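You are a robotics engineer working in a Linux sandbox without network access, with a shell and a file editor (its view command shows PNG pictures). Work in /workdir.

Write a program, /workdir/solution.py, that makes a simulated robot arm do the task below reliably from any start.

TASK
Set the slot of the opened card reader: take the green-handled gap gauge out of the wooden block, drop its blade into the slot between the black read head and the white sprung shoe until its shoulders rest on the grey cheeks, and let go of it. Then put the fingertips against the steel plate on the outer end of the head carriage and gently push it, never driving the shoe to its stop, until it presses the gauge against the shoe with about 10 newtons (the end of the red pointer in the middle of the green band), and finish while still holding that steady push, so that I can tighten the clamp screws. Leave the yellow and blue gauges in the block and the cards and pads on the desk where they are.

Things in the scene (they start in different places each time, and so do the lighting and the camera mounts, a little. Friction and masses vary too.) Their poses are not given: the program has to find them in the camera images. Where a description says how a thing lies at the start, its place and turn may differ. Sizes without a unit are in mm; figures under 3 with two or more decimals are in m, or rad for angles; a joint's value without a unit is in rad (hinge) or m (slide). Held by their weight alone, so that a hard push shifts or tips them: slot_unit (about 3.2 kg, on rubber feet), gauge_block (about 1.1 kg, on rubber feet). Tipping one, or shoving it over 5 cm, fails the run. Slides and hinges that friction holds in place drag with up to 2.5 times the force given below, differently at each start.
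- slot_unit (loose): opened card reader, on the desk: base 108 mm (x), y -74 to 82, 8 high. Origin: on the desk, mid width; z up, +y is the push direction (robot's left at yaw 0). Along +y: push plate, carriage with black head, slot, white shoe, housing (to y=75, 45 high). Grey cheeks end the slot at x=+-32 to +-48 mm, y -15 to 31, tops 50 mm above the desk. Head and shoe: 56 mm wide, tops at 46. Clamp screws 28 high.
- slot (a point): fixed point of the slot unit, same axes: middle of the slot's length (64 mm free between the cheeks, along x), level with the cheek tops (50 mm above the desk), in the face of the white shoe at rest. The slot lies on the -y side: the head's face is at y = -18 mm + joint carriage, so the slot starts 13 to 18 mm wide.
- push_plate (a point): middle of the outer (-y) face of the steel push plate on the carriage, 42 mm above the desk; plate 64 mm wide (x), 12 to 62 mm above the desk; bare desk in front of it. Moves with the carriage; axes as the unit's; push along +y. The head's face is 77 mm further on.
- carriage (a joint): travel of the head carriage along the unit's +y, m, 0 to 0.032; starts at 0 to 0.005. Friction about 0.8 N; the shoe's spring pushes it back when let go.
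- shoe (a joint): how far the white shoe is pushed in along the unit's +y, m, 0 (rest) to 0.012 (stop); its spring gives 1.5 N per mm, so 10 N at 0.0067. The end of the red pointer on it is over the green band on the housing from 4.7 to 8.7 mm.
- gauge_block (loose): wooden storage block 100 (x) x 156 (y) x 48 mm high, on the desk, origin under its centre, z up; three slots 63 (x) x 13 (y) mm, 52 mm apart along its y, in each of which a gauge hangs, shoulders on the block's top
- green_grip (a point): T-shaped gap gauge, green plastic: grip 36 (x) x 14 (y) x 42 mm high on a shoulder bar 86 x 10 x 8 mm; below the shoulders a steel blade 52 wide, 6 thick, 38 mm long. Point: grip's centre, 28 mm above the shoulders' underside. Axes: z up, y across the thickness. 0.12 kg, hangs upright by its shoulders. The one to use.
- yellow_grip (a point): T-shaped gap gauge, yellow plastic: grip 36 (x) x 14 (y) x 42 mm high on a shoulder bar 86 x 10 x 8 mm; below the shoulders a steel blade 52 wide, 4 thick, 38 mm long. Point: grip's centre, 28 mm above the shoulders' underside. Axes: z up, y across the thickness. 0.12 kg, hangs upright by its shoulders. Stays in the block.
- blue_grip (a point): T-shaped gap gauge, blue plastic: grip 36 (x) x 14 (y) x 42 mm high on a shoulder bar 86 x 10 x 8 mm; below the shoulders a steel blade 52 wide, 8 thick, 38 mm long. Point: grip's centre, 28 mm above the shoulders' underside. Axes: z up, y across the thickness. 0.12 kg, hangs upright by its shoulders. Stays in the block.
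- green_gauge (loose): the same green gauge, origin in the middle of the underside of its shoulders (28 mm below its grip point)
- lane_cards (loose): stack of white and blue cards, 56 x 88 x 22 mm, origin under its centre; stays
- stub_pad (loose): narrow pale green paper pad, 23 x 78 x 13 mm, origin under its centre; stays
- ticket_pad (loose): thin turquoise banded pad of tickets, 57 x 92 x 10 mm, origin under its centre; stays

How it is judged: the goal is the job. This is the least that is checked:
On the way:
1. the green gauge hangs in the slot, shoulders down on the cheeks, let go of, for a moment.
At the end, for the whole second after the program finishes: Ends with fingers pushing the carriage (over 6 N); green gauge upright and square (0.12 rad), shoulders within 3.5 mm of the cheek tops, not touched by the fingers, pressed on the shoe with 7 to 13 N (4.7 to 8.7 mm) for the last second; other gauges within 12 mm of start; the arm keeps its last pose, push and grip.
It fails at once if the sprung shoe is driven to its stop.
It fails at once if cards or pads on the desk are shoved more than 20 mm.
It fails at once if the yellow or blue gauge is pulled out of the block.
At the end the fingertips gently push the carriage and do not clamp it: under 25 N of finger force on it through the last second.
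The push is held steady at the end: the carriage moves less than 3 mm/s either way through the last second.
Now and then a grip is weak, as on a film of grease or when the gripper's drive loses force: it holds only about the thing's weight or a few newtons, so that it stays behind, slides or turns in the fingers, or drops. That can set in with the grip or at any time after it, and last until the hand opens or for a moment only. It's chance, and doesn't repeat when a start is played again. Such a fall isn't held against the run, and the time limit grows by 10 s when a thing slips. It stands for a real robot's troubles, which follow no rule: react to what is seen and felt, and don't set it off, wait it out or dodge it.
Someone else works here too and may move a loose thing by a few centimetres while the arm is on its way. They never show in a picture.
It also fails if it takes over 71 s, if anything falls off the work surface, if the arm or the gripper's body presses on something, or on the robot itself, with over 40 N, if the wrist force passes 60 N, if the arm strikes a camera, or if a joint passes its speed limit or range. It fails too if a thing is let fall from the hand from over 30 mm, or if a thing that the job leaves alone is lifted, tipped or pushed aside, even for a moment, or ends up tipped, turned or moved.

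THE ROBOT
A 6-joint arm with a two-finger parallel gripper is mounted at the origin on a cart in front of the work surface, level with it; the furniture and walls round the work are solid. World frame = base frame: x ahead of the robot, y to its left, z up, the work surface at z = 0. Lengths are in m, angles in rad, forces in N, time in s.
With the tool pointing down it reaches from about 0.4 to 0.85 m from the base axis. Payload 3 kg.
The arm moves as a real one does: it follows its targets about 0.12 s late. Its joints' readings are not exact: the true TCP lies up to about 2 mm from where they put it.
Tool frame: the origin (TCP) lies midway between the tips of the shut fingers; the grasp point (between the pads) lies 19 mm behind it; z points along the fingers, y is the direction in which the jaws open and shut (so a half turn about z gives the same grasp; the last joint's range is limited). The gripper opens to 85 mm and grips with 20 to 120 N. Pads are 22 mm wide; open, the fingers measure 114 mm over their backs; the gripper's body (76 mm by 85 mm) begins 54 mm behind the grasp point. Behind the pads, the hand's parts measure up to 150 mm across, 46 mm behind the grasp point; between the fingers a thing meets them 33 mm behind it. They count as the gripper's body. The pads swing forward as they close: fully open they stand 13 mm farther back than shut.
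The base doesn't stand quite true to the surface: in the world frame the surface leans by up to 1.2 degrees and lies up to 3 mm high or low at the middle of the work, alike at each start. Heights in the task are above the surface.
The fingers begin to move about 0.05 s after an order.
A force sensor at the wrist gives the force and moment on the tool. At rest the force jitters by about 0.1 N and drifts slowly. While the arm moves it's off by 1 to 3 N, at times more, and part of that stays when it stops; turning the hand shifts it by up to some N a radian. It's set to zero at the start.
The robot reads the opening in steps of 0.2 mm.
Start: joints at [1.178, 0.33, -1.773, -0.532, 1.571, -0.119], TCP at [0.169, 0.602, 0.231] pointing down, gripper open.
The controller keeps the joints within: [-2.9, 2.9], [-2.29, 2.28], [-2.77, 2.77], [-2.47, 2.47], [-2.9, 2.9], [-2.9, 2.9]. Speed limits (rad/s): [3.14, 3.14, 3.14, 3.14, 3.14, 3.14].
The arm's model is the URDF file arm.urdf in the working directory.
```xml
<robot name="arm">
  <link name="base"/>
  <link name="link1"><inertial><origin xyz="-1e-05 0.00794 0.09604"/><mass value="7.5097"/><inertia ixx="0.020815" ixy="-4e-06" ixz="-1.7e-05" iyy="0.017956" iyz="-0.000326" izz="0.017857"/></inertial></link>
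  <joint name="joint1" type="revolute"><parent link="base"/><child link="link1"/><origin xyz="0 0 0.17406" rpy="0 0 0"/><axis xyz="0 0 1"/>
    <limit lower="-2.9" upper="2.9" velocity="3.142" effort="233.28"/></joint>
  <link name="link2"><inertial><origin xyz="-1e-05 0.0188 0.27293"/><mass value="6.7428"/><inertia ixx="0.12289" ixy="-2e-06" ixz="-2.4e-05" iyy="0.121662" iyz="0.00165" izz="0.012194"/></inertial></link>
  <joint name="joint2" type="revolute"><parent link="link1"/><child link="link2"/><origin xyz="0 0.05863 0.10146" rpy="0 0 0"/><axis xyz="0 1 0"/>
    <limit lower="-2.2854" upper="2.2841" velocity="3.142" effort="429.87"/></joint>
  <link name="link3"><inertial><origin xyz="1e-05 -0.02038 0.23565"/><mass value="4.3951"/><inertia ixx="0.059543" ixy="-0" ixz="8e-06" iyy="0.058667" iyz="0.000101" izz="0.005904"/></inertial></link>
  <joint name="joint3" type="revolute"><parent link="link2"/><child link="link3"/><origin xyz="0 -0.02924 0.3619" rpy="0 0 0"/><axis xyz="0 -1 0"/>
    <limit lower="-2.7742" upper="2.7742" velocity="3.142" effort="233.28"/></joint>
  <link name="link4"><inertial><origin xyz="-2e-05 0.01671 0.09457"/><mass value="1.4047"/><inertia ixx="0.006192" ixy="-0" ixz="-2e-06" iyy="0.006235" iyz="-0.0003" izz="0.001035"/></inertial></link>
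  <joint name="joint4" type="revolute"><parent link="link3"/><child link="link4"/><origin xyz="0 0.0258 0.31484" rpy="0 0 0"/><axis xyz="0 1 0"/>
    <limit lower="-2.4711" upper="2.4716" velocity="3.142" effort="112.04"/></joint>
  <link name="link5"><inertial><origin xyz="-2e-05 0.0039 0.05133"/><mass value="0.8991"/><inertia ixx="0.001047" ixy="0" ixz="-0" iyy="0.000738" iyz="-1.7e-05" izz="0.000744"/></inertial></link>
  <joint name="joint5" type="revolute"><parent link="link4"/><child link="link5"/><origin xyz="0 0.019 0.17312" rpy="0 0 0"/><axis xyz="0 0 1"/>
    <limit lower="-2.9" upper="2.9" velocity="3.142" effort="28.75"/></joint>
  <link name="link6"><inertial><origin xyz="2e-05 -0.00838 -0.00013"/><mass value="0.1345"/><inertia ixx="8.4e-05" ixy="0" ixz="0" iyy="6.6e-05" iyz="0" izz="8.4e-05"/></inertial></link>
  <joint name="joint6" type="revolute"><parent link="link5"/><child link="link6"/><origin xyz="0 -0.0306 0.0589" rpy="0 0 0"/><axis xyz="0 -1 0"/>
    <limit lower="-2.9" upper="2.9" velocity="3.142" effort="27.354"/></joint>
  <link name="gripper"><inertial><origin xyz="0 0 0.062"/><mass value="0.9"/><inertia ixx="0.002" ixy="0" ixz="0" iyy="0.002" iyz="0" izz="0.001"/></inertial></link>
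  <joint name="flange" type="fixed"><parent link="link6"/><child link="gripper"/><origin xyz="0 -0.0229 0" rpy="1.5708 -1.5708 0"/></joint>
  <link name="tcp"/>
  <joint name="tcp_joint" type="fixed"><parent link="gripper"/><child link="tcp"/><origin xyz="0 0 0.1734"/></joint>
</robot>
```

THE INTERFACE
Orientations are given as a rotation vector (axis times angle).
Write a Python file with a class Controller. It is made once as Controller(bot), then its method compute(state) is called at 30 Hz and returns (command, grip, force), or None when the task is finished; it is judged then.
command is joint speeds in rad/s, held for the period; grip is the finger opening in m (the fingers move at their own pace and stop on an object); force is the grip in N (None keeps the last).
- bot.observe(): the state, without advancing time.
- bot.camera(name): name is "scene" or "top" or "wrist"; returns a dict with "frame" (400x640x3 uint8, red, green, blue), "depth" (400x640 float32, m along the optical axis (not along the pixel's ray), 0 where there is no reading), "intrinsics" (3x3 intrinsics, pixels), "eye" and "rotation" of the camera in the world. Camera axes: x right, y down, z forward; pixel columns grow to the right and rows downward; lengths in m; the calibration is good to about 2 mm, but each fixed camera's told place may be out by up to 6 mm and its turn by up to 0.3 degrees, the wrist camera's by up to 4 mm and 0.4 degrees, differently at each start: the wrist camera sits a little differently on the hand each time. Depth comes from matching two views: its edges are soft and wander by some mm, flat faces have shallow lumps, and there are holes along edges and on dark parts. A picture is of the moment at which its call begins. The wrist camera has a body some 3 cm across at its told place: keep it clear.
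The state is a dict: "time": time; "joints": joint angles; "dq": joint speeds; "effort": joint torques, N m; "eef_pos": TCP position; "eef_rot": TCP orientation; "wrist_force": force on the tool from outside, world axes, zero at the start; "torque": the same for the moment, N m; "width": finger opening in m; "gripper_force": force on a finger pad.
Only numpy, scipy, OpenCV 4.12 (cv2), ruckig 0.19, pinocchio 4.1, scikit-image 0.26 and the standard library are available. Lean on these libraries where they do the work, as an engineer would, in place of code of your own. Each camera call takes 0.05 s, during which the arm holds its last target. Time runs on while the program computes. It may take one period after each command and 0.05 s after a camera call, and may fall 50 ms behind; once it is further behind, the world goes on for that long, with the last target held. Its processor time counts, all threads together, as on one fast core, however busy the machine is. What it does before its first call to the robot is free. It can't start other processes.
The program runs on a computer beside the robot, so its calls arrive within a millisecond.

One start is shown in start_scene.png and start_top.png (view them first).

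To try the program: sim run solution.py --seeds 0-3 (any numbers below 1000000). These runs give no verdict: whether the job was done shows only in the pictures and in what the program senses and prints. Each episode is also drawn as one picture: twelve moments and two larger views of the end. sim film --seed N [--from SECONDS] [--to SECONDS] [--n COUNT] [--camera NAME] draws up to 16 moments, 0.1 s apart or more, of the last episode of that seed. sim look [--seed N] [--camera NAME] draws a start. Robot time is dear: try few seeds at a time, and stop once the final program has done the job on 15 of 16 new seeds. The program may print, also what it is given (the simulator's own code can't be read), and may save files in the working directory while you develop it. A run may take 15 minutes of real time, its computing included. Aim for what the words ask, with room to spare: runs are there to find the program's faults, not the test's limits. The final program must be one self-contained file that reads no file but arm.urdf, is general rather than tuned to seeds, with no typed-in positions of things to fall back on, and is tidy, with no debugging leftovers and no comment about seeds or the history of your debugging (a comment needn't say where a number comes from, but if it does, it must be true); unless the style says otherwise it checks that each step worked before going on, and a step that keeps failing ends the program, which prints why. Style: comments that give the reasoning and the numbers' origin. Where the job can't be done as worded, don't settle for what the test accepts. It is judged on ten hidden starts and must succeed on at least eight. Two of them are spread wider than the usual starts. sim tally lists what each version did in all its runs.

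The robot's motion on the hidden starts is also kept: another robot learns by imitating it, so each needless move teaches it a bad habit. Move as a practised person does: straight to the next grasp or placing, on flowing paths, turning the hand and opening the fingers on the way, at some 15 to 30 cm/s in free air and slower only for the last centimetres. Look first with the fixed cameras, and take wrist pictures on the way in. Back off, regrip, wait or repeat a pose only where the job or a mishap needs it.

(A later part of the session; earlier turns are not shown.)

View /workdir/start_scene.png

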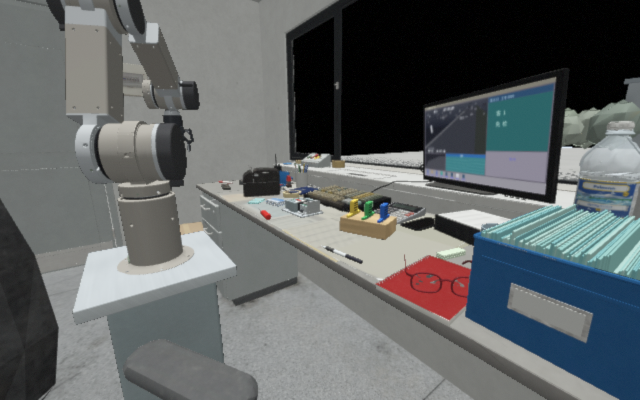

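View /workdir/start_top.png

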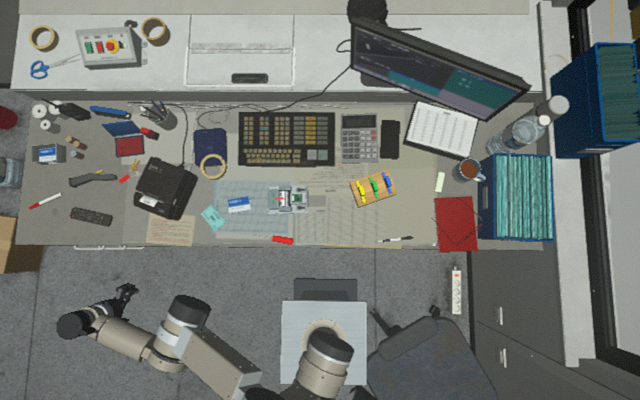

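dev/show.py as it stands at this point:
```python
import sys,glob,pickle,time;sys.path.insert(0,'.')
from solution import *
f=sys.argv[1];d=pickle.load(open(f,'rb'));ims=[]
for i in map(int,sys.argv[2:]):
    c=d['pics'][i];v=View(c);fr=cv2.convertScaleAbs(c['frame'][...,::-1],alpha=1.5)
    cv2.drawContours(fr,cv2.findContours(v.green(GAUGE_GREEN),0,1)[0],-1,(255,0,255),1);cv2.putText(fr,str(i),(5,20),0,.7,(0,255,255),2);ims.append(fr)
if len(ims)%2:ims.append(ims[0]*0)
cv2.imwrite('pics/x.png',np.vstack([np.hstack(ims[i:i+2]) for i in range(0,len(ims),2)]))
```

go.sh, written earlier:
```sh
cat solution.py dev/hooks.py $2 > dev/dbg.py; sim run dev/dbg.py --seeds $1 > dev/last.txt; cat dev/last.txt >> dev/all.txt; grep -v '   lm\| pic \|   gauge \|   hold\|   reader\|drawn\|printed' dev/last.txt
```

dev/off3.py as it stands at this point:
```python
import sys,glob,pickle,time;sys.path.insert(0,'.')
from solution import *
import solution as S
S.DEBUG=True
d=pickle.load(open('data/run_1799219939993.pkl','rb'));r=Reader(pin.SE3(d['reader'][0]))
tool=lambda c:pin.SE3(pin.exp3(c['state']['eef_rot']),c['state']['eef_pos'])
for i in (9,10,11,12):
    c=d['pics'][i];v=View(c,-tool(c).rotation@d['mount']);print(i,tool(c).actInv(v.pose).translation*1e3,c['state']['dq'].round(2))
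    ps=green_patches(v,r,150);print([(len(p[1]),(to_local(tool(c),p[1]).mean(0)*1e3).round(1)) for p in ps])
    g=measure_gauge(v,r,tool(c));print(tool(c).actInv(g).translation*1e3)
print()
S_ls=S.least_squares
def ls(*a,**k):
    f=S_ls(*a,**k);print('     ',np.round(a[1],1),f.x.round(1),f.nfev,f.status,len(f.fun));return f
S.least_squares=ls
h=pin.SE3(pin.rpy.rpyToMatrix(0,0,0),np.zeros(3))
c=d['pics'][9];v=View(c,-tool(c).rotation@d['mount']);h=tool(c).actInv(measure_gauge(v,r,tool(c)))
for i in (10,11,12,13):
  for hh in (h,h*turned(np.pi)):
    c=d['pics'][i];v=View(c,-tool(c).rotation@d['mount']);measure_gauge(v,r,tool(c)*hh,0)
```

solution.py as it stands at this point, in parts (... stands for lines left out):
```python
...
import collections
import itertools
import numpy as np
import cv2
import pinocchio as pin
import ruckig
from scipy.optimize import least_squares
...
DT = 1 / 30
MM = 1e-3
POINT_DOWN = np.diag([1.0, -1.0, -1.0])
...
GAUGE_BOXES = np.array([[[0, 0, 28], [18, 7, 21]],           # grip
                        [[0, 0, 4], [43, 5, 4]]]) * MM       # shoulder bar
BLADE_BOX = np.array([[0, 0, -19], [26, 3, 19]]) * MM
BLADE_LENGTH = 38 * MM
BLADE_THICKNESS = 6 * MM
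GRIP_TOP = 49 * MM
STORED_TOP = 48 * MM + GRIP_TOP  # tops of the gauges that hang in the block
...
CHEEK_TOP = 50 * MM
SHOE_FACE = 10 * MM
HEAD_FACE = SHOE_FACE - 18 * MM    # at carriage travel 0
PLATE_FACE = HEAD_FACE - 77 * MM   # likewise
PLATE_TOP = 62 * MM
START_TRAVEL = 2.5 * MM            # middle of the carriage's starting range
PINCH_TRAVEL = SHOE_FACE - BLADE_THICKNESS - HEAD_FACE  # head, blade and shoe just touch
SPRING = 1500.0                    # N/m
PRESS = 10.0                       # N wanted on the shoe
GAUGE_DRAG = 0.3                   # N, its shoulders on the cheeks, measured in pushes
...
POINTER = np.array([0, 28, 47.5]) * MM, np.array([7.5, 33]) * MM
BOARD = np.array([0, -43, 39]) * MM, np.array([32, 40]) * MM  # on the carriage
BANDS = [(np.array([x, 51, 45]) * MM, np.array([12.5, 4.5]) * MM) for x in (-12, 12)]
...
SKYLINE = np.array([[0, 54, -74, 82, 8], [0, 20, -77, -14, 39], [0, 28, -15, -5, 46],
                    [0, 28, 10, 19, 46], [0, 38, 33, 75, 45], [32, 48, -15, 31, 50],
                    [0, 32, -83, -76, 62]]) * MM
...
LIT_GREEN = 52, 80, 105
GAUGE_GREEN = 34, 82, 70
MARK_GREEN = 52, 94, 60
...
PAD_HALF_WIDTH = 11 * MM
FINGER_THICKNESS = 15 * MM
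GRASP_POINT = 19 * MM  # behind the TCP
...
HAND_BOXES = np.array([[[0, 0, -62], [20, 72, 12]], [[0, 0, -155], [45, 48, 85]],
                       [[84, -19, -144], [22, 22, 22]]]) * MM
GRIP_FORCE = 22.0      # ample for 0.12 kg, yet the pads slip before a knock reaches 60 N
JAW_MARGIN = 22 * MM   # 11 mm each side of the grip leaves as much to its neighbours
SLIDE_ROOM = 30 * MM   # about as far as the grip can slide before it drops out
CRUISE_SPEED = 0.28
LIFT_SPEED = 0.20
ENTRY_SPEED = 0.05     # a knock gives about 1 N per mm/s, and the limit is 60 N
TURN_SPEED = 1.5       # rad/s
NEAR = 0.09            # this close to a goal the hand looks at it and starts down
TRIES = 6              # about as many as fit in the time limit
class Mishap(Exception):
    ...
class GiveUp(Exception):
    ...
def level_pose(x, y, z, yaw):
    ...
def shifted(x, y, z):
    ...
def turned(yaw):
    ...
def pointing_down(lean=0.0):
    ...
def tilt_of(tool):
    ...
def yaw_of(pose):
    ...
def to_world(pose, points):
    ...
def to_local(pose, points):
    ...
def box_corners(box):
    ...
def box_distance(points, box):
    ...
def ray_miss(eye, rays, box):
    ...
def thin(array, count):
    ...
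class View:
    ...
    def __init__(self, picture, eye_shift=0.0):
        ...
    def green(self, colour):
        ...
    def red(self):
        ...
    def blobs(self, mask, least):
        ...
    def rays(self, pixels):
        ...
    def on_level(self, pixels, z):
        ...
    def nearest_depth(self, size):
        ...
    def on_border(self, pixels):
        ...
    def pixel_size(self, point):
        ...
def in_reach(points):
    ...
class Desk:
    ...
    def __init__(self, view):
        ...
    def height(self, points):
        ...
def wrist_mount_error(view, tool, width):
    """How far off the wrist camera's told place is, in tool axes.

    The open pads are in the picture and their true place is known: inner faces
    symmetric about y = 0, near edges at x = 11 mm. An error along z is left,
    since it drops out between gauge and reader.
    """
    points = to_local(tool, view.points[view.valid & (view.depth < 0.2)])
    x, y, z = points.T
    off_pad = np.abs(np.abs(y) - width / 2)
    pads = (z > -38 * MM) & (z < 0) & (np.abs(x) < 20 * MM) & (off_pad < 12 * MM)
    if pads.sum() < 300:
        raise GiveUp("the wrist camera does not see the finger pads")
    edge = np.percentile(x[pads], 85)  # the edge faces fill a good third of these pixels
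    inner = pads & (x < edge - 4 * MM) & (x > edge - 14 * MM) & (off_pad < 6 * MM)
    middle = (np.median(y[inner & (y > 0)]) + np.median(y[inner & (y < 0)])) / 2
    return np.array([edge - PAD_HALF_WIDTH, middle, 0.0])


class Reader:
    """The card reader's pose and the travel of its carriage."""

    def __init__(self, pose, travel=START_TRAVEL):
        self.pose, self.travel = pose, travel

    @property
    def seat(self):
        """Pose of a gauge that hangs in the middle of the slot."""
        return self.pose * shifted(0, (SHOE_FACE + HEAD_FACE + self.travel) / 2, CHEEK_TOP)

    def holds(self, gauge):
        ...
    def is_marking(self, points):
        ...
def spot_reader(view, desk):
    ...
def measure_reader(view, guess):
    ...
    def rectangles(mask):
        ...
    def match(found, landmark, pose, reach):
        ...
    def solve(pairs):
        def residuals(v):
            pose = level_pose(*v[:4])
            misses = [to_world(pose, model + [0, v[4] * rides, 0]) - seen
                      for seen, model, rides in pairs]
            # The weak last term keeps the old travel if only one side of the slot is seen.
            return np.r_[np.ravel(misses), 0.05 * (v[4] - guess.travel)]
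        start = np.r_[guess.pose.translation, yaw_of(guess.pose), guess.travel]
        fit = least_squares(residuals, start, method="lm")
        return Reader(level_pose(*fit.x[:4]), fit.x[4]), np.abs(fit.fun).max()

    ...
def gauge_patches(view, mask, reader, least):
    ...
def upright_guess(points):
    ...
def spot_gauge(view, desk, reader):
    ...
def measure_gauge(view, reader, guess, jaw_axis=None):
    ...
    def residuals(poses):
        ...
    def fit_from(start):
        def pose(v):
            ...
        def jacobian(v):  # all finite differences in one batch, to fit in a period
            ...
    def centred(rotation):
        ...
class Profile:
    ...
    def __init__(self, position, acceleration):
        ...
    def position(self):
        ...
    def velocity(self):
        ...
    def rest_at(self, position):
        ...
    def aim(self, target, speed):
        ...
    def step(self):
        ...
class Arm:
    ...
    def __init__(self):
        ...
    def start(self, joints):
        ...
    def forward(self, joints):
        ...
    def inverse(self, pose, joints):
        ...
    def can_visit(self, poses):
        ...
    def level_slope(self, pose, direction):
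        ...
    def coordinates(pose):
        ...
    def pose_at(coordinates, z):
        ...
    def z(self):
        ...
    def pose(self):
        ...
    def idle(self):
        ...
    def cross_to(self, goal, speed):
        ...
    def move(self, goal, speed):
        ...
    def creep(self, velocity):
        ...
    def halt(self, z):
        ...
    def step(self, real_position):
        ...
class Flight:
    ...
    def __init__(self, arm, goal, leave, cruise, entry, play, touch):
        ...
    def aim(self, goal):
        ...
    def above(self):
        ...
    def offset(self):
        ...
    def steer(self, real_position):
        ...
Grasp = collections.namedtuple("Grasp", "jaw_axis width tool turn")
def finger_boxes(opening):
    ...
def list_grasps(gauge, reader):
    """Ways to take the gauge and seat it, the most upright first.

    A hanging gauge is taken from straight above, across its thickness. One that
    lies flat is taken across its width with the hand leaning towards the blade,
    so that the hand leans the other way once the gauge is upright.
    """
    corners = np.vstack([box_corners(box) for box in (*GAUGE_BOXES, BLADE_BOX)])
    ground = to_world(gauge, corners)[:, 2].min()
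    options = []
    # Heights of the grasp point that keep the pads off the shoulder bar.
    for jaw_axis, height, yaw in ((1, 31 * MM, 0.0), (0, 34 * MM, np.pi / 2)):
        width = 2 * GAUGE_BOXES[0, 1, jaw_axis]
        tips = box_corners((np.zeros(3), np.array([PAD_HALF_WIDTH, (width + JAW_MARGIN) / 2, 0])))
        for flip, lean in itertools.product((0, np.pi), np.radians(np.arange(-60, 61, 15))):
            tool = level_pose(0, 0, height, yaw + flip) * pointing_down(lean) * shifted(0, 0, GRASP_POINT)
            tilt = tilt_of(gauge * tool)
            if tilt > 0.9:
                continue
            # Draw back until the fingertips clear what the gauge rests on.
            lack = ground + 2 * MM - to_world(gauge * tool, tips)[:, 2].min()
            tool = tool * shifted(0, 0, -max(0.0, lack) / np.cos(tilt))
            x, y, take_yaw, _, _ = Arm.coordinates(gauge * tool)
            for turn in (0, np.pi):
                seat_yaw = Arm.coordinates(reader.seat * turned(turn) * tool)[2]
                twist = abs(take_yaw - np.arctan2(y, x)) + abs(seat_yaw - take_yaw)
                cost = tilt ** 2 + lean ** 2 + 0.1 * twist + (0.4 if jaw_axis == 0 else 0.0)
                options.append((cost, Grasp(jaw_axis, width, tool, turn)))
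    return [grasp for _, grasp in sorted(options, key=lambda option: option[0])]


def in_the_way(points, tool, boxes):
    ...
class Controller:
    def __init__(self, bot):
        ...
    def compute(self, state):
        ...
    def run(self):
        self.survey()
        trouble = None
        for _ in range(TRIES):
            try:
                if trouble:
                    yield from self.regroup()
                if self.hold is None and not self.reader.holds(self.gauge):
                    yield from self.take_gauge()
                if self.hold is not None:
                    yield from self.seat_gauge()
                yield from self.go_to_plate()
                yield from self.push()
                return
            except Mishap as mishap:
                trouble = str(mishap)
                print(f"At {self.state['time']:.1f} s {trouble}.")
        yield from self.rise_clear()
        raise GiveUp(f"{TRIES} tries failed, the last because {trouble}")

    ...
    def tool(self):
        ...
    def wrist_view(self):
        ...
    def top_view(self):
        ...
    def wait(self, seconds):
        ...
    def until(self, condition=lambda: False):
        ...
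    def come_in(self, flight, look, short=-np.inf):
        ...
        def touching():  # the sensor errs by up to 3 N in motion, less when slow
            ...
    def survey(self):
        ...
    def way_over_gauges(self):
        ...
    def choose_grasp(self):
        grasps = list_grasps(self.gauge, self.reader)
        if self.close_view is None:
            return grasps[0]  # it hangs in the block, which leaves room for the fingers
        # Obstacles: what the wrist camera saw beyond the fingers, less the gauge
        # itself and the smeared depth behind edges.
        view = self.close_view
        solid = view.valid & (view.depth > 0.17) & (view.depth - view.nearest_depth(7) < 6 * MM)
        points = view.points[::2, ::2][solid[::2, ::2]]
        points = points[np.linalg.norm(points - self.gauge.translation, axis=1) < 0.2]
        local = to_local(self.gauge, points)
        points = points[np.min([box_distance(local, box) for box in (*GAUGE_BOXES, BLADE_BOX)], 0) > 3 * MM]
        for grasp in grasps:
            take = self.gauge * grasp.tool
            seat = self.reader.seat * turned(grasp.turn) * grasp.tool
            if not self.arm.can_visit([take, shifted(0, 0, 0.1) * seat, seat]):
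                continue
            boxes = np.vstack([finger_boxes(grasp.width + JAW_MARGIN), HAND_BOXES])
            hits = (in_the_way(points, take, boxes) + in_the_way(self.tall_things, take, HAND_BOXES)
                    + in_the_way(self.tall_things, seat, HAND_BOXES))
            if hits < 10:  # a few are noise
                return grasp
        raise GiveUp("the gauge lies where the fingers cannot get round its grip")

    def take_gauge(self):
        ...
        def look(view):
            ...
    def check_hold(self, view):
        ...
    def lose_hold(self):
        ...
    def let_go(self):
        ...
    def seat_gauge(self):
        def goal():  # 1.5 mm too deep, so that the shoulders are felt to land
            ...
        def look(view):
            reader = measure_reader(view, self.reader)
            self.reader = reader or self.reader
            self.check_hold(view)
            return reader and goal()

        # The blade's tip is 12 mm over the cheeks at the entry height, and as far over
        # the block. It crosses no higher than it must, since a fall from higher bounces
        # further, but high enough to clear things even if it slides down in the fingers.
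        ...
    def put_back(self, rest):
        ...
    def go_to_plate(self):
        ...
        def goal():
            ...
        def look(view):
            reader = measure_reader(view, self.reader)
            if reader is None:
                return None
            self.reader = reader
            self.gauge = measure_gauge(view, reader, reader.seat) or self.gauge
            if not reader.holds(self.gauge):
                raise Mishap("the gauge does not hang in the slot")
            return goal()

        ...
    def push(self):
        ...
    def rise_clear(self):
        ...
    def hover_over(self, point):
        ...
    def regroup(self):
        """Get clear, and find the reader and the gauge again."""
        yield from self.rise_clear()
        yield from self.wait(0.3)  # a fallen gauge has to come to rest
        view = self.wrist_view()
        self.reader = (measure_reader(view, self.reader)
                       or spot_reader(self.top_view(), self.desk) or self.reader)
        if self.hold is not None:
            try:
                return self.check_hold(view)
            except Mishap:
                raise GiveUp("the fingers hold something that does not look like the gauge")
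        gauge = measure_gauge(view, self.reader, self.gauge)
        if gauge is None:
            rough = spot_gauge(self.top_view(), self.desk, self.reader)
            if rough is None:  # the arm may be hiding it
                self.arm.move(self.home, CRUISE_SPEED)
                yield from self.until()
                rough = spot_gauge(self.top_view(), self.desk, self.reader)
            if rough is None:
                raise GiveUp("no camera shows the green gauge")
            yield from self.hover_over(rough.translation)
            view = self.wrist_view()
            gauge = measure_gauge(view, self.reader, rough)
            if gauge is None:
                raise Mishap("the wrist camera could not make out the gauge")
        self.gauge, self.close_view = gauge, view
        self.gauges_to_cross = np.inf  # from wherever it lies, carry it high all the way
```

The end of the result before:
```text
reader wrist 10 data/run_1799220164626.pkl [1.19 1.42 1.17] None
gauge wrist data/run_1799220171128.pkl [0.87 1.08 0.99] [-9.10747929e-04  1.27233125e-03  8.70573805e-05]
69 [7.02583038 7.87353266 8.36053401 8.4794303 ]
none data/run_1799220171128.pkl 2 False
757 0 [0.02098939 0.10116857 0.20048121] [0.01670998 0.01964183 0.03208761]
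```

```bash
cd /workdir; cat > dev/drop.py <<'E'

_B2=Controller
_rng=np.random.default_rng()
class Controller(_B2):
    n=0;k=0;when=int(_rng.integers(22,85));dur=DUR
    def compute(s,st):
        o=_B2.compute(s,st)
        if o is None: return o
        if s.n==0 and s.hold is not None:
            s.k+=1
            if s.k>=s.when: s.n=1;print('FORCED at',round(st['time'],2),(st['eef_pos']*1e3).round())
        if 0<s.n<=s.dur: s.n+=1; return o[0],OPEN,o[2]
        return o
E
sed 's/DUR/7/;s/OPEN/0.0165/' dev/drop.py > dev/drop1.py; sed 's/DUR/2/;s/OPEN/0.0155/' dev/drop.py > dev/drop2.py
bash dev/go.sh 25-30 dev/drop1.py; cp dev/last.txt dev/last1.txt; bash dev/go.sh 31-33 dev/drop2.py
```

```text
seed 25: ran (17.41 s, 0.36 s of it while the program computed)
  peaks (forces smoothed over 0.04 s; joint_speed as a share of its limit): {'wrist_N': 22.32, 'joint_speed': 0.74}
    At 6.8 s the grip was weak, so the gauge was put back.
    FORCED at 11.03 [ 529. -137.  178.]
    At 11.4 s the gauge slipped out of the fingers.
    At 14.7 s the fingers met something on the way down to the gauge.
    Stopped: the gauge lies where the fingers cannot get round its grip.
    END AttributeError("'Controller' object has no attribute 'push_slope'")
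    data/run_1799220959155.pkl
seed 26: ran (15.32 s, 0.12 s of it while the program computed)
  peaks (forces smoothed over 0.04 s; joint_speed as a share of its limit): {'wrist_N': 12.05, 'joint_speed': 0.52}
    FORCED at 7.55 [450. -48. 143.]
    At 7.8 s the gauge is not seen between the fingers.
    At 7.9 s the gauge slipped out of the fingers.
    Holding 9.9 N on the shoe, about 6.5 mm of its travel.
    END cross inf t=13.8 shoe by camera 7.6; gauge [-0.4 13.3 50.1]; load [ 1.3 10.5 -4.9]; 2gf 11.1; slope 0.18 drag 0.8 tipz 38.2
    data/run_1799220941084.pkl
seed 27: ran (15.44 s, 0.11 s of it while the program computed)
  peaks (forces smoothed over 0.04 s; joint_speed as a share of its limit): {'wrist_N': 16.74, 'joint_speed': 0.53}; upsets: ['slot_unit was moved 32 mm at 2.0 s']
    FORCED at 7.87 [527. 233. 129.]
    At 8.2 s the gauge slipped out of the fingers.
    Holding 10.0 N on the shoe, about 5.3 mm of its travel.
    END cross inf t=14.0 shoe by camera 6.6; gauge [-0.7 12.4 50.3]; load [ 6.8 11.7 -9.5]; 2gf 11.8; slope 0.15 drag 1.7 tipz 39.2
    data/run_1799220932185.pkl
seed 28: ran (16.57 s)
  peaks (forces smoothed over 0.04 s; joint_speed as a share of its limit): {'wrist_N': 13.92, 'joint_speed': 0.54}
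    FORCED at 9.0 [457.  62. 126.]
    At 9.4 s the gauge slipped out of the fingers.
    Holding 10.2 N on the shoe, about 5.3 mm of its travel.
    END cross inf t=15.2 shoe by camera 6.9; gauge [ 1.5 12.5 51. ]; load [ 6.  12.  -1.8]; 2gf 11.7; slope 0.16 drag 1.6 tipz 38.7
    data/run_1799220935721.pkl
seed 29: ran (20.23 s, 0.12 s of it while the program computed)
  peaks (forces smoothed over 0.04 s; joint_speed as a share of its limit): {'wrist_N': 6.47, 'joint_speed': 0.83}
    FORCED at 8.43 [524.  60. 144.]
    At 8.7 s the gauge is not seen between the fingers.
    At 8.8 s the gauge slipped out of the fingers.
    At 16.4 s the wrist camera did not find what the hand was going to.
    At 17.3 s the wrist camera did not find what the hand was going to.
    At 17.9 s the wrist camera did not find what the hand was going to.
    At 18.6 s the wrist camera did not find what the hand was going to.
    Stopped: 6 tries failed, the last because the wrist camera did not find what the hand was going to.
    END AttributeError("'NoneType' object has no attribute 'pose'")
    data/run_1799220993982.pkl
seed 30: ran (21.45 s)
  peaks (forces smoothed over 0.04 s; joint_speed as a share of its limit): {'wrist_N': 14.16, 'joint_speed': 0.53}
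    FORCED at 6.65 [ 463. -221.   88.]
    At 7.0 s the grip was weak, so the gauge was put back.
    Holding 9.8 N on the shoe, about 6.2 mm of its travel.
    END cross inf t=20.1 shoe by camera 7.2; gauge [ 3.4 12.9 49.7]; load [ 4.1 11.8 -7.4]; 2gf 11.3; slope 0.15 drag 1.6 tipz 37.6
    data/run_1799220995360.pkl
6 run
seed 31: ran (16.53 s)
  peaks (forces smoothed over 0.04 s; joint_speed as a share of its limit): {'wrist_N': 17.39, 'joint_speed': 0.53}; upsets: ['slot_unit was moved 18 mm at 7.8 s']
    FORCED at 8.35 [526. 177. 145.]
    Holding 10.2 N on the shoe, about 6.0 mm of its travel.
    END cross 0.1277201376516987 t=15.2 shoe by camera 7.1; gauge [ 0.5 13.  49.9]; load [  4.8  12.1 -11.6]; 2gf 12.3; slope 0.15 drag 1.4 tipz 38.4
    data/run_1799221046265.pkl
seed 32: ran (15.1 s, 0.08 s of it while the program computed)
  peaks (forces smoothed over 0.04 s; joint_speed as a share of its limit): {'wrist_N': 17.17, 'joint_speed': 0.54}
    FORCED at 7.55 [499.  67. 157.]
    At 7.7 s the gauge slipped out of the fingers.
    Holding 9.9 N on the shoe, about 4.3 mm of its travel.
    END cross inf t=13.7 shoe by camera 5.6; gauge [ 6.8 11.3 50.1]; load [ 8.3 13.1 -7. ]; 2gf 12.9; slope 0.15 drag 2.4 tipz 38.3
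    data/run_1799221045518.pkl
seed 33: ran (16.77 s)
  peaks (forces smoothed over 0.04 s; joint_speed as a share of its limit): {'wrist_N': 16.86, 'joint_speed': 0.53}; upsets: ['slot_unit was moved 18 mm at 7.8 s']
    FORCED at 7.6 [538. -40. 173.]
    Holding 10.2 N on the shoe, about 5.9 mm of its travel.
    END cross 0.0860817093237617 t=15.4 shoe by camera 7.0; gauge [ 3.1 13.7 50.7]; load [ 9.5 12.3 -6.3]; 2gf 12.4; slope 0.15 drag 2.3 tipz 38.1
    data/run_1799221048751.pkl
3 run
```

```bash
cd /workdir; for s in 25 29; do awk "/^seed $s: /{f=1} f{print} /data\/run/{if(f)exit}" dev/last1.txt | tail -n 48; done
```

```text
seed 25: ran (17.41 s, 0.36 s of it while the program computed)
  peaks (forces smoothed over 0.04 s; joint_speed as a share of its limit): {'wrist_N': 22.32, 'joint_speed': 0.74}
  printed:
     pic 0 top 0.0 [169. 601. 231.]
     pic 1 wrist 0.05 [169. 601. 231.]
     pic 2 wrist 3.37 [ 476. -136.  173.]
       gauge None (array([ 520.9, -238.5,   52.4]), [0.6, 0.6, -158.8])
     pic 3 wrist 3.98 [ 517. -234.  141.]
       gauge None (array([ 521.2, -239.2,   53.6]), [0.5, 1.0, -158.7])
     pic 4 wrist 5.67 [ 521. -239.   66.]
       gauge 1 (array([ 520.6, -239.8,   53.9]), [0.6, 0.2, -158.7])
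     pic 5 wrist 6.08 [ 519. -238.   79.]
       gauge 1 (array([ 519.8, -238.2,   54. ]), [0.3, -0.2, -158.7])
     pic 6 wrist 6.4 [ 520. -238.   90.]
       gauge 1 (array([ 520. , -238.1,   53.9]), [0.4, -0.1, -158.7])
    At 6.8 s the grip was weak, so the gauge was put back.
     pic 7 wrist 7.72 [ 520. -240.  131.]
       reader None
     pic 8 top 7.77 [ 520. -240.  131.]
       gauge None (array([ 522.2, -241.1,   54. ]), [1.6, 0.9, -156.8])
     pic 9 wrist 7.85 [ 520. -240.  131.]
       gauge None (array([ 522.1, -241.4,   54.3]), [1.8, 0.0, -156.5])
     pic 10 wrist 9.63 [ 522. -241.   67.]
       gauge 1 (array([ 521.8, -241.8,   53.9]), [1.9, -0.4, -156.5])
     pic 11 wrist 10.05 [ 521. -240.   80.]
       gauge 1 (array([ 520. , -240.7,   67.5]), [1.7, -0.6, -156.5])
    FORCED at 11.03 [ 529. -137.  178.]
    At 11.4 s the gauge slipped out of the fingers.
     pic 12 wrist 12.33 [537.  26. 165.]
       reader (array([541.5,   1.9,   5.6]), np.float64(-4.9), np.float64(2.1))
       gauge None (array([ 519.6, -117.8,   31.1]), [-46.5, 2.2, -128.2])
     pic 13 wrist 13.15 [535. -36. 163.]
       gauge None (array([ 519.6, -118.8,   31.7]), [-45.8, 1.6, -128.7])
     pic 14 wrist 13.97 [ 529. -119.  120.]
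       gauge None (array([ 520.6, -120.3,   33.2]), [-45.2, -0.0, -128.5])
    At 14.7 s the fingers met something on the way down to the gauge.
     pic 15 wrist 15.65 [ 527. -126.  140.]
       reader (array([ 5.435e+02, -2.000e-01,  7.200e+00]), np.float64(-5.2), np.float64(2.1))
       gauge None (array([ 512.8, -114.3,   30.6]), [-54.1, -6.2, -138.7])
    Stopped: the gauge lies where the fingers cannot get round its grip.
     pic 16 wrist 16.06 [ 527. -126.  141.]
       reader (array([ 5.434e+02, -2.000e-01,  7.200e+00]), np.float64(-5.2), np.float64(2.1))
       gauge None (array([ 512.9, -114.4,   30.9]), [53.9, 6.5, 41.4])
    END AttributeError("'Controller' object has no attribute 'push_slope'")
    data/run_1799220959155.pkl
       gauge 1 None
    At 8.7 s the gauge is not seen between the fingers.
    At 8.8 s the gauge slipped out of the fingers.
     pic 8 wrist 9.48 [504. 133. 142.]
       reader (array([506.7, 120.7,   6.3]), np.float64(-9.1), np.float64(2.4))
       gauge None None
     pic 9 top 9.53 [504. 133. 142.]
     pic 10 wrist 10.65 [615.  64. 188.]
       gauge None (array([594.3,  62.1,  12.5]), [-84.4, -0.5, -93.1])
     pic 11 wrist 11.77 [624.  61.  88.]
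       gauge None (array([596.2,  61.8,  11.8]), [-82.5, -0.0, -93.2])
     pic 12 wrist 13.55 [629.  60.  13.]
       gauge 0 (array([595.9,  61.8,  12.6]), [-84.6, -0.0, -93.2])
     pic 13 wrist 13.97 [625.  60.  25.]
       gauge 0 (array([593.3,  61.8,  22.1]), [-81.0, -0.0, -93.2])
     pic 14 wrist 16.38 [508. 125. 163.]
       reader None
       gauge 0 (array([507.5, 123.3, 130.3]), [1.7, -0.2, -9.4])
    At 16.4 s the wrist camera did not find what the hand was going to.
     pic 15 wrist 17.13 [507. 125. 150.]
       reader None
     pic 16 top 17.18 [507. 125. 150.]
       gauge 0 (array([506.8, 123.7, 117.4]), [2.1, 0.0, -9.1])
     pic 17 wrist 17.27 [507. 125. 150.]
       reader None
       gauge 0 (array([506.8, 123.7, 117.8]), [2.2, 0.0, -9.1])
    At 17.3 s the wrist camera did not find what the hand was going to.
     pic 18 wrist 17.82 [508. 125. 151.]
       reader None
     pic 19 top 17.87 [508. 125. 151.]
       gauge 0 (array([507.5, 123.5, 118.4]), [2.1, -0.1, -9.2])
     pic 20 wrist 17.95 [508. 125. 151.]
       reader None
       gauge 0 (array([507.7, 123.4, 118.8]), [2.1, -0.1, -9.2])
    At 17.9 s the wrist camera did not find what the hand was going to.
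     pic 21 wrist 18.5 [508. 124. 152.]
       reader None
     pic 22 top 18.55 [508. 124. 152.]
       gauge 0 (array([508.1, 122.6, 118.7]), [1.8, -0.1, -9.3])
     pic 23 wrist 18.63 [508. 125. 151.]
       reader None
       gauge 0 (array([508. , 123. , 118.8]), [1.8, -0.1, -9.2])
    At 18.6 s the wrist camera did not find what the hand was going to.
    Stopped: 6 tries failed, the last because the wrist camera did not find what the hand was going to.
     pic 24 wrist 18.88 [508. 125. 152.]
       reader None
    END AttributeError("'NoneType' object has no attribute 'pose'")
    data/run_1799220993982.pkl
```

```bash
cd /workdir; python3 dev/show.py data/run_1799220959155.pkl 12 13 14 15; cp pics/x.png pics/x0.png; python3 dev/show.py data/run_1799220993982.pkl 8 10 13 14;  python3 -c "
import cv2,numpy as np
cv2.imwrite('pics/x.png',np.vstack([cv2.imread('pics/'+n+'.png') for n in ('x0','x')]))"
```

View /workdir/pics/x.png

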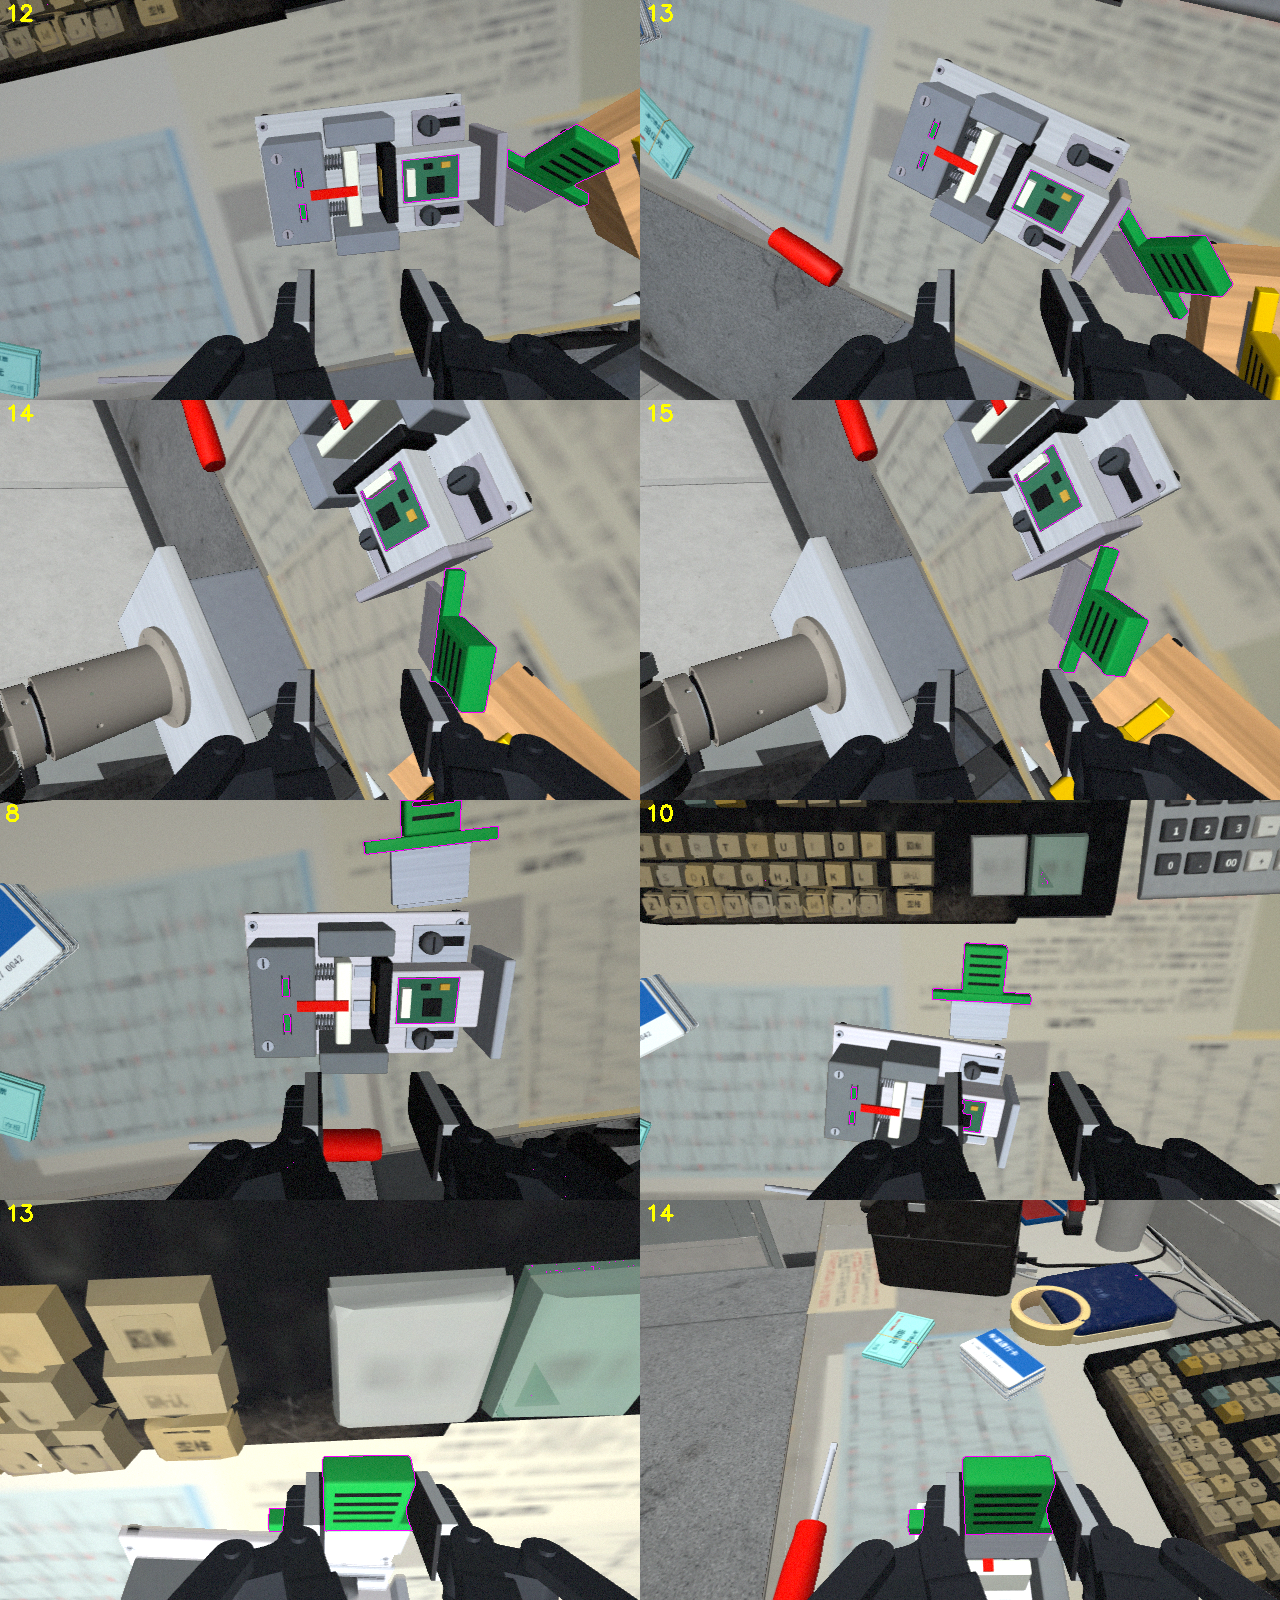

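```bash
cd /workdir; cat > dev/zc.py <<'E'
import sys,glob,pickle;sys.path.insert(0,'.')
from solution import *
tool=lambda c:pin.SE3(pin.exp3(c['state']['eef_rot']),c['state']['eef_pos'])
out=[]
for f in sorted(glob.glob('data/run*')):
    d=pickle.load(open(f,'rb'));c=d['pics'][1];v=View(c)
    P=to_local(tool(c),v.points[v.valid&(v.depth<.2)]);x,y,z=P.T;w=c['state']['width']
    pads=(z>-.038)&(z<0)&(abs(x)<.02)&(abs(abs(y)-w/2)<.012);e=np.percentile(x[pads],85);fr=pads&(x>e-.0015)
    out.append([*(d['mount'][:2]*1e3),np.percentile(z[fr],98)*1e3])
o=np.array(out);_,i=np.unique(o[:,:2].round(1),axis=0,return_index=True);o=o[i];print(len(o),o.mean(0),o.std(0),o.min(0),o.max(0));print(np.array(out)[:12].round(1))
E
python3 dev/zc.py
```

```text
35 [ -0.71803513   0.05213917 -20.42675871] [1.82609159 1.52370254 1.64852345] [ -3.64867932  -3.46633467 -23.30978263] [  2.9687536    2.97943427 -16.38230798]
[[ -2.8   1.8 -20.7]
 [ -2.8   1.8 -20.7]
 [ -3.4   0.8 -19.8]
 [ -1.6  -2.5 -21. ]
 [  0.3   0.4 -21.5]
 [  0.1   0.3 -16.4]
 [ -3.5   0.7 -19.6]
 [ -1.6  -2.5 -21. ]
 [  2.2   1.2 -18.3]
 [ -0.2   1.5 -22.3]
 [ -0.2  -0.9 -21.2]
 [ -3.1  -2.1 -17. ]]
```

```bash
cd /workdir; python3 - <<'E'
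s=open('solution.py').read()
def rep(a,b):
    global s
    assert s.count(a)==1,(a,s.count(a));s=s.replace(a,b)
rep('''    symmetric about y = 0, near edges at x = 11 mm. An error along z is left,
    since it drops out between gauge and reader.
''','''    symmetric about y = 0, near edges at x = 11 mm. Those edges are seen to end at
    z = -20.4 mm on average over many mountings, which is taken as the true value.
''')
rep('''    return np.array([edge - PAD_HALF_WIDTH, middle, 0.0])''','''    end = np.percentile(z[pads & (x > edge - 1.5 * MM)], 98)
    return np.array([edge - PAD_HALF_WIDTH, middle, end + 20.4 * MM])''')
rep('''        # Obstacles: what the wrist camera saw beyond the fingers, less the gauge
        # itself and the smeared depth behind edges.
''','''        # Obstacles: what the wrist camera saw beyond the fingers, the gauge itself
        # included, less the smeared depth behind edges.
''')
rep('''        local = to_local(self.gauge, points)
        points = points[np.min([box_distance(local, box) for box in (*GAUGE_BOXES, BLADE_BOX)], 0) > 3 * MM]
''','')
rep('''            self.check_hold(view)
            return reader and goal()
''','''            self.check_hold(view)
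            # A leaning hand can hide the reader; it was then measured after the fall.
            return goal() if reader or (self.reader.is_exact and tilt_of(self.tool) > 0.3) else None
''')
rep('''    def __init__(self, pose, travel=START_TRAVEL):
        self.pose, self.travel = pose, travel
''','''    def __init__(self, pose, travel=START_TRAVEL, is_exact=False):
        self.pose, self.travel = pose, travel
        self.is_exact = is_exact  # measured by the wrist camera
''')
rep("Reader(level_pose(*fit.x[:4]), fit.x[4])","Reader(level_pose(*fit.x[:4]), fit.x[4], is_exact=True)")
a=s.index("        self.reader = (measure_reader(view, self.reader)\n");b=s.index("        if self.hold is not None:\n            try:")
s=s[:a]+'''        reader = measure_reader(view, self.reader)
        if reader is None:
            # The top camera is the coarser, so it only counts if it shows a move.
            reader = spot_reader(self.top_view(), self.desk) or self.reader
            if np.linalg.norm((reader.pose.translation - self.reader.pose.translation)[:2]) < 0.015:
                reader = self.reader
        self.reader = reader
'''+s[b:]
rep('''            view = self.wrist_view()
            gauge = measure_gauge(view, self.reader, rough)''','''            view = self.wrist_view()
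            self.reader = measure_reader(view, self.reader) or self.reader
            gauge = measure_gauge(view, self.reader, rough)''')
rep('''                cost = tilt ** 2 + lean ** 2 + 0.1 * twist + (0.4 if jaw_axis == 0 else 0.0)
''','''                # With a positive lean the camera looks down the blade at the slot.
                cost = tilt ** 2 + lean ** 2 + 0.1 * twist + 0.4 * (jaw_axis == 0) + 0.5 * (lean < -0.3)
''')
open('solution.py','w').write(s)
E
cat > dev/plan.py <<'E'
import sys,glob,pickle,time;sys.path.insert(0,'.')
from solution import *
tool=lambda c:pin.SE3(pin.exp3(c['state']['eef_rot']),c['state']['eef_pos'])
for f,i in (('1799220959155',12),('1799220959155',15),('1799220959155',7),('1799220993982',10),('1799219939993',6),('1799219641627',6)):
    d=pickle.load(open(f'data/run_{f}.pkl','rb'));P=d['pics'];c=P[i]
    C=Controller(None);me=wrist_mount_error(View(P[1]),tool(P[1]),P[1]['state']['width']);top=View(P[0]);C.desk=Desk(top)
    pts=top.points[top.valid&in_reach(top.points)];C.tall_things=pts[C.desk.height(pts)>.025]
    C.reader=Reader(pin.SE3(d['reader'][0]));v=C.close_view=View(c,-tool(c).rotation@me);C.arm.start(c['state']['joints'])
    C.gauge=measure_gauge(v,C.reader,upright_guess(gauge_patches(v,v.green(GAUGE_GREEN),C.reader,150)[0][1]))
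    t=time.process_time()
    try:
        g=C.choose_grasp();take=C.gauge*g.tool;seat=C.reader.seat*turned(g.turn)*g.tool
        print(f,i,g.jaw_axis,'tilts',np.degrees([tilt_of(take),tilt_of(seat)]).round(),'cam side at seat (neg=lower)',seat.rotation[2,0].round(2),g.tool.translation.round(3),round(time.process_time()-t,2))
    except GiveUp as e: print(f,i,e,time.process_time()-t)
E
python3 dev/plan.py
```

```text
1799220959155 12 the gauge lies where the fingers cannot get round its grip 0.6286911319999999
1799220959155 15 the gauge lies where the fingers cannot get round its grip 0.5911943579999999
1799220959155 7 1 tilts [2. 0.] cam side at seat (neg=lower) 0.0 [0.    0.    0.012] 0.07
1799220993982 10 0 tilts [24. 60.] cam side at seat (neg=lower) 0.87 [-0.    -0.003  0.032] 0.14
1799219939993 6 0 tilts [40. 45.] cam side at seat (neg=lower) -0.71 [-0.    -0.     0.034] 0.04
1799219641627 6 1 tilts [1. 0.] cam side at seat (neg=lower) 0.0 [0.    0.    0.012] 0.06
```

```bash
cd /workdir; cat >> dev/plan.py <<'E'
    if f=='1799220959155' and i==12:
        solid = v.valid & (v.depth > 0.17) & (v.depth - v.nearest_depth(7) < 6 * MM);points = v.points[::2, ::2][solid[::2, ::2]]
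        for g in list_grasps(C.gauge,C.reader):
            take=C.gauge*g.tool;seat=C.reader.seat*turned(g.turn)*g.tool
            print(g.jaw_axis,np.degrees([tilt_of(take),tilt_of(seat)]).round(),C.arm.can_visit([take]),C.arm.can_visit([take,shifted(0,0,.1)*seat,seat]),[in_the_way(points,take,finger_boxes(g.width+m)) for m in (.022,.012)],[in_the_way(points,take,[b]) for b in HAND_BOXES],[in_the_way(C.tall_things,take,[b]) for b in HAND_BOXES],in_the_way(C.tall_things,seat,HAND_BOXES))
E
python3 dev/plan.py | head -45
```

```text
1799220959155 12 the gauge lies where the fingers cannot get round its grip 0.629392159
1 [47.  0.] True True [np.int64(153), np.int64(267)] [np.int64(0), np.int64(0), np.int64(0)] [np.int64(0), np.int64(0), np.int64(0)] 0
0 [32. 15.] True True [np.int64(138), np.int64(73)] [np.int64(0), np.int64(0), np.int64(0)] [np.int64(12), np.int64(0), np.int64(0)] 0
1 [49. 15.] True True [np.int64(154), np.int64(275)] [np.int64(9), np.int64(0), np.int64(0)] [np.int64(0), np.int64(0), np.int64(0)] 0
1 [47.  0.] True False [np.int64(153), np.int64(267)] [np.int64(0), np.int64(0), np.int64(0)] [np.int64(0), np.int64(0), np.int64(0)] 0
1 [48. 15.] True True [np.int64(151), np.int64(263)] [np.int64(0), np.int64(0), np.int64(0)] [np.int64(0), np.int64(0), np.int64(0)] 0
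0 [32. 15.] True True [np.int64(138), np.int64(73)] [np.int64(0), np.int64(0), np.int64(0)] [np.int64(12), np.int64(0), np.int64(0)] 0
1 [47.  0.] True True [np.int64(153), np.int64(267)] [np.int64(0), np.int64(0), np.int64(0)] [np.int64(0), np.int64(0), np.int64(0)] 0
1 [48. 15.] True False [np.int64(151), np.int64(263)] [np.int64(0), np.int64(0), np.int64(0)] [np.int64(0), np.int64(0), np.int64(0)] 0
1 [49. 15.] True False [np.int64(154), np.int64(275)] [np.int64(9), np.int64(0), np.int64(0)] [np.int64(0), np.int64(0), np.int64(0)] 0
0 [17. 30.] False False [np.int64(133), np.int64(69)] [np.int64(0), np.int64(0), np.int64(0)] [np.int64(15), np.int64(0), np.int64(0)] 0
1 [48. 15.] True True [np.int64(151), np.int64(263)] [np.int64(0), np.int64(0), np.int64(0)] [np.int64(0), np.int64(0), np.int64(0)] 0
0 [32. 15.] False False [np.int64(138), np.int64(73)] [np.int64(0), np.int64(0), np.int64(0)] [np.int64(12), np.int64(0), np.int64(0)] 0
0 [47.  0.] True True [np.int64(157), np.int64(92)] [np.int64(0), np.int64(0), np.int64(0)] [np.int64(1), np.int64(0), np.int64(0)] 0
1 [49. 15.] True True [np.int64(154), np.int64(275)] [np.int64(9), np.int64(0), np.int64(0)] [np.int64(0), np.int64(0), np.int64(19)] 0
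0 [47.  0.] True True [np.int64(157), np.int64(92)] [np.int64(0), np.int64(0), np.int64(0)] [np.int64(1), np.int64(0), np.int64(0)] 0
1 [47.  0.] True False [np.int64(153), np.int64(267)] [np.int64(0), np.int64(0), np.int64(0)] [np.int64(0), np.int64(0), np.int64(0)] 0
0 [ 3. 45.] False False [np.int64(131), np.int64(69)] [np.int64(0), np.int64(0), np.int64(0)] [np.int64(15), np.int64(0), np.int64(0)] 0
0 [17. 30.] True True [np.int64(133), np.int64(69)] [np.int64(0), np.int64(0), np.int64(0)] [np.int64(15), np.int64(0), np.int64(0)] 0
0 [47.  0.] False False [np.int64(157), np.int64(92)] [np.int64(0), np.int64(0), np.int64(0)] [np.int64(1), np.int64(0), np.int64(0)] 0
0 [17. 30.] False False [np.int64(133), np.int64(69)] [np.int64(0), np.int64(0), np.int64(0)] [np.int64(15), np.int64(0), np.int64(0)] 0
1 [48. 15.] True False [np.int64(151), np.int64(263)] [np.int64(0), np.int64(0), np.int64(0)] [np.int64(0), np.int64(0), np.int64(0)] 0
0 [32. 15.] False False [np.int64(138), np.int64(73)] [np.int64(0), np.int64(0), np.int64(0)] [np.int64(12), np.int64(0), np.int64(0)] 0
0 [17. 30.] True True [np.int64(133), np.int64(69)] [np.int64(0), np.int64(0), np.int64(0)] [np.int64(15), np.int64(0), np.int64(0)] 0
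1 [49. 15.] True False [np.int64(154), np.int64(275)] [np.int64(9), np.int64(0), np.int64(0)] [np.int64(0), np.int64(0), np.int64(19)] 0
0 [ 3. 45.] True True [np.int64(131), np.int64(69)] [np.int64(0), np.int64(0), np.int64(0)] [np.int64(15), np.int64(0), np.int64(0)] 0
0 [ 3. 45.] False False [np.int64(131), np.int64(69)] [np.int64(0), np.int64(0), np.int64(0)] [np.int64(15), np.int64(0), np.int64(0)] 0
0 [47.  0.] False False [np.int64(157), np.int64(92)] [np.int64(0), np.int64(0), np.int64(0)] [np.int64(1), np.int64(0), np.int64(0)] 0
0 [ 3. 45.] True True [np.int64(131), np.int64(69)] [np.int64(0), np.int64(0), np.int64(0)] [np.int64(15), np.int64(0), np.int64(0)] 0
0 [14. 60.] False False [np.int64(136), np.int64(72)] [np.int64(0), np.int64(0), np.int64(0)] [np.int64(13), np.int64(0), np.int64(0)] 0
0 [14. 60.] True True [np.int64(136), np.int64(72)] [np.int64(0), np.int64(0), np.int64(0)] [np.int64(13), np.int64(0), np.int64(0)] 0
0 [14. 60.] False False [np.int64(136), np.int64(72)] [np.int64(0), np.int64(0), np.int64(0)] [np.int64(13), np.int64(0), np.int64(0)] 0
0 [14. 60.] True True [np.int64(136), np.int64(72)] [np.int64(0), np.int64(0), np.int64(0)] [np.int64(13), np.int64(0), np.int64(0)] 0
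1799220959155 15 the gauge lies where the fingers cannot get round its grip 0.6557913270000002
1799220959155 7 1 tilts [2. 0.] cam side at seat (neg=lower) 0.0 [0.    0.    0.012] 0.06
1799220993982 10 0 tilts [24. 60.] cam side at seat (neg=lower) 0.87 [-0.    -0.003  0.032] 0.15
1799219939993 6 0 tilts [40. 45.] cam side at seat (neg=lower) -0.71 [-0.    -0.     0.034] 0.05
1799219641627 6 1 tilts [1. 0.] cam side at seat (neg=lower) 0.0 [0.    0.    0.012] 0.06
```

```bash
cd /workdir; python3 - <<'E'
s=open('solution.py').read()
def rep(a,b):
    global s
    assert s.count(a)==1,(a,s.count(a));s=s.replace(a,b)
rep('''    # Heights of the grasp point that keep the pads off the shoulder bar.
    for jaw_axis, height, yaw in ((1, 31 * MM, 0.0), (0, 34 * MM, np.pi / 2)):
''','''    # Heights of the grasp point that keep the pads off the shoulder bar, and as a last
    # resort one that takes only the grip's end, for a gauge propped against something.
    for jaw_axis, height, yaw, penalty in ((1, 31 * MM, 0.0, 0.0), (0, 34 * MM, np.pi / 2, 0.4),
                                           (0, 50 * MM, np.pi / 2, 2.0)):
''')
rep('''            if tilt > 0.9:
''','''            if tilt > 0.9 or tool.translation[2] > GRIP_TOP - 11 * MM:
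''')
rep("0.4 * (jaw_axis == 0) + 0.5 * (lean < -0.3)","0.5 * (lean < -0.3) + penalty")
open('solution.py','w').write(s)
E
python3 dev/plan.py | grep '^17'
```

```text
1799220959155 12 the gauge lies where the fingers cannot get round its grip 1.073066968
1799220959155 15 the gauge lies where the fingers cannot get round its grip 1.1268589679999996
1799220959155 7 1 tilts [2. 0.] cam side at seat (neg=lower) 0.0 [0.    0.    0.012] 0.07
1799220993982 10 0 tilts [24. 60.] cam side at seat (neg=lower) 0.87 [-0.    -0.003  0.032] 0.16
1799219939993 6 0 tilts [40. 45.] cam side at seat (neg=lower) -0.71 [-0.    -0.     0.034] 0.05
1799219641627 6 1 tilts [1. 0.] cam side at seat (neg=lower) 0.0 [0.    0.    0.012] 0.07
```

```bash
cd /workdir; python3 dev/plan.py | sed 's/np.int64//g' | sed -n '34,56p' | grep 'True True'
```

```text
0 [32. 15.] True True [(105), (66)] [(0), (0), (0)] [(0), (0), (0)] 0
0 [32. 15.] True True [(105), (66)] [(0), (0), (0)] [(0), (0), (0)] 0
0 [47.  0.] True True [(91), (57)] [(0), (0), (0)] [(0), (0), (0)] 0
0 [47.  0.] True True [(91), (57)] [(0), (0), (0)] [(0), (0), (0)] 0
0 [17. 30.] True True [(150), (109)] [(0), (0), (0)] [(0), (0), (0)] 0
0 [17. 30.] True True [(150), (109)] [(0), (0), (0)] [(0), (0), (0)] 0
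0 [ 3. 45.] True True [(133), (114)] [(0), (0), (0)] [(2), (0), (0)] 0
0 [ 3. 45.] True True [(133), (114)] [(0), (0), (0)] [(2), (0), (0)] 0
```

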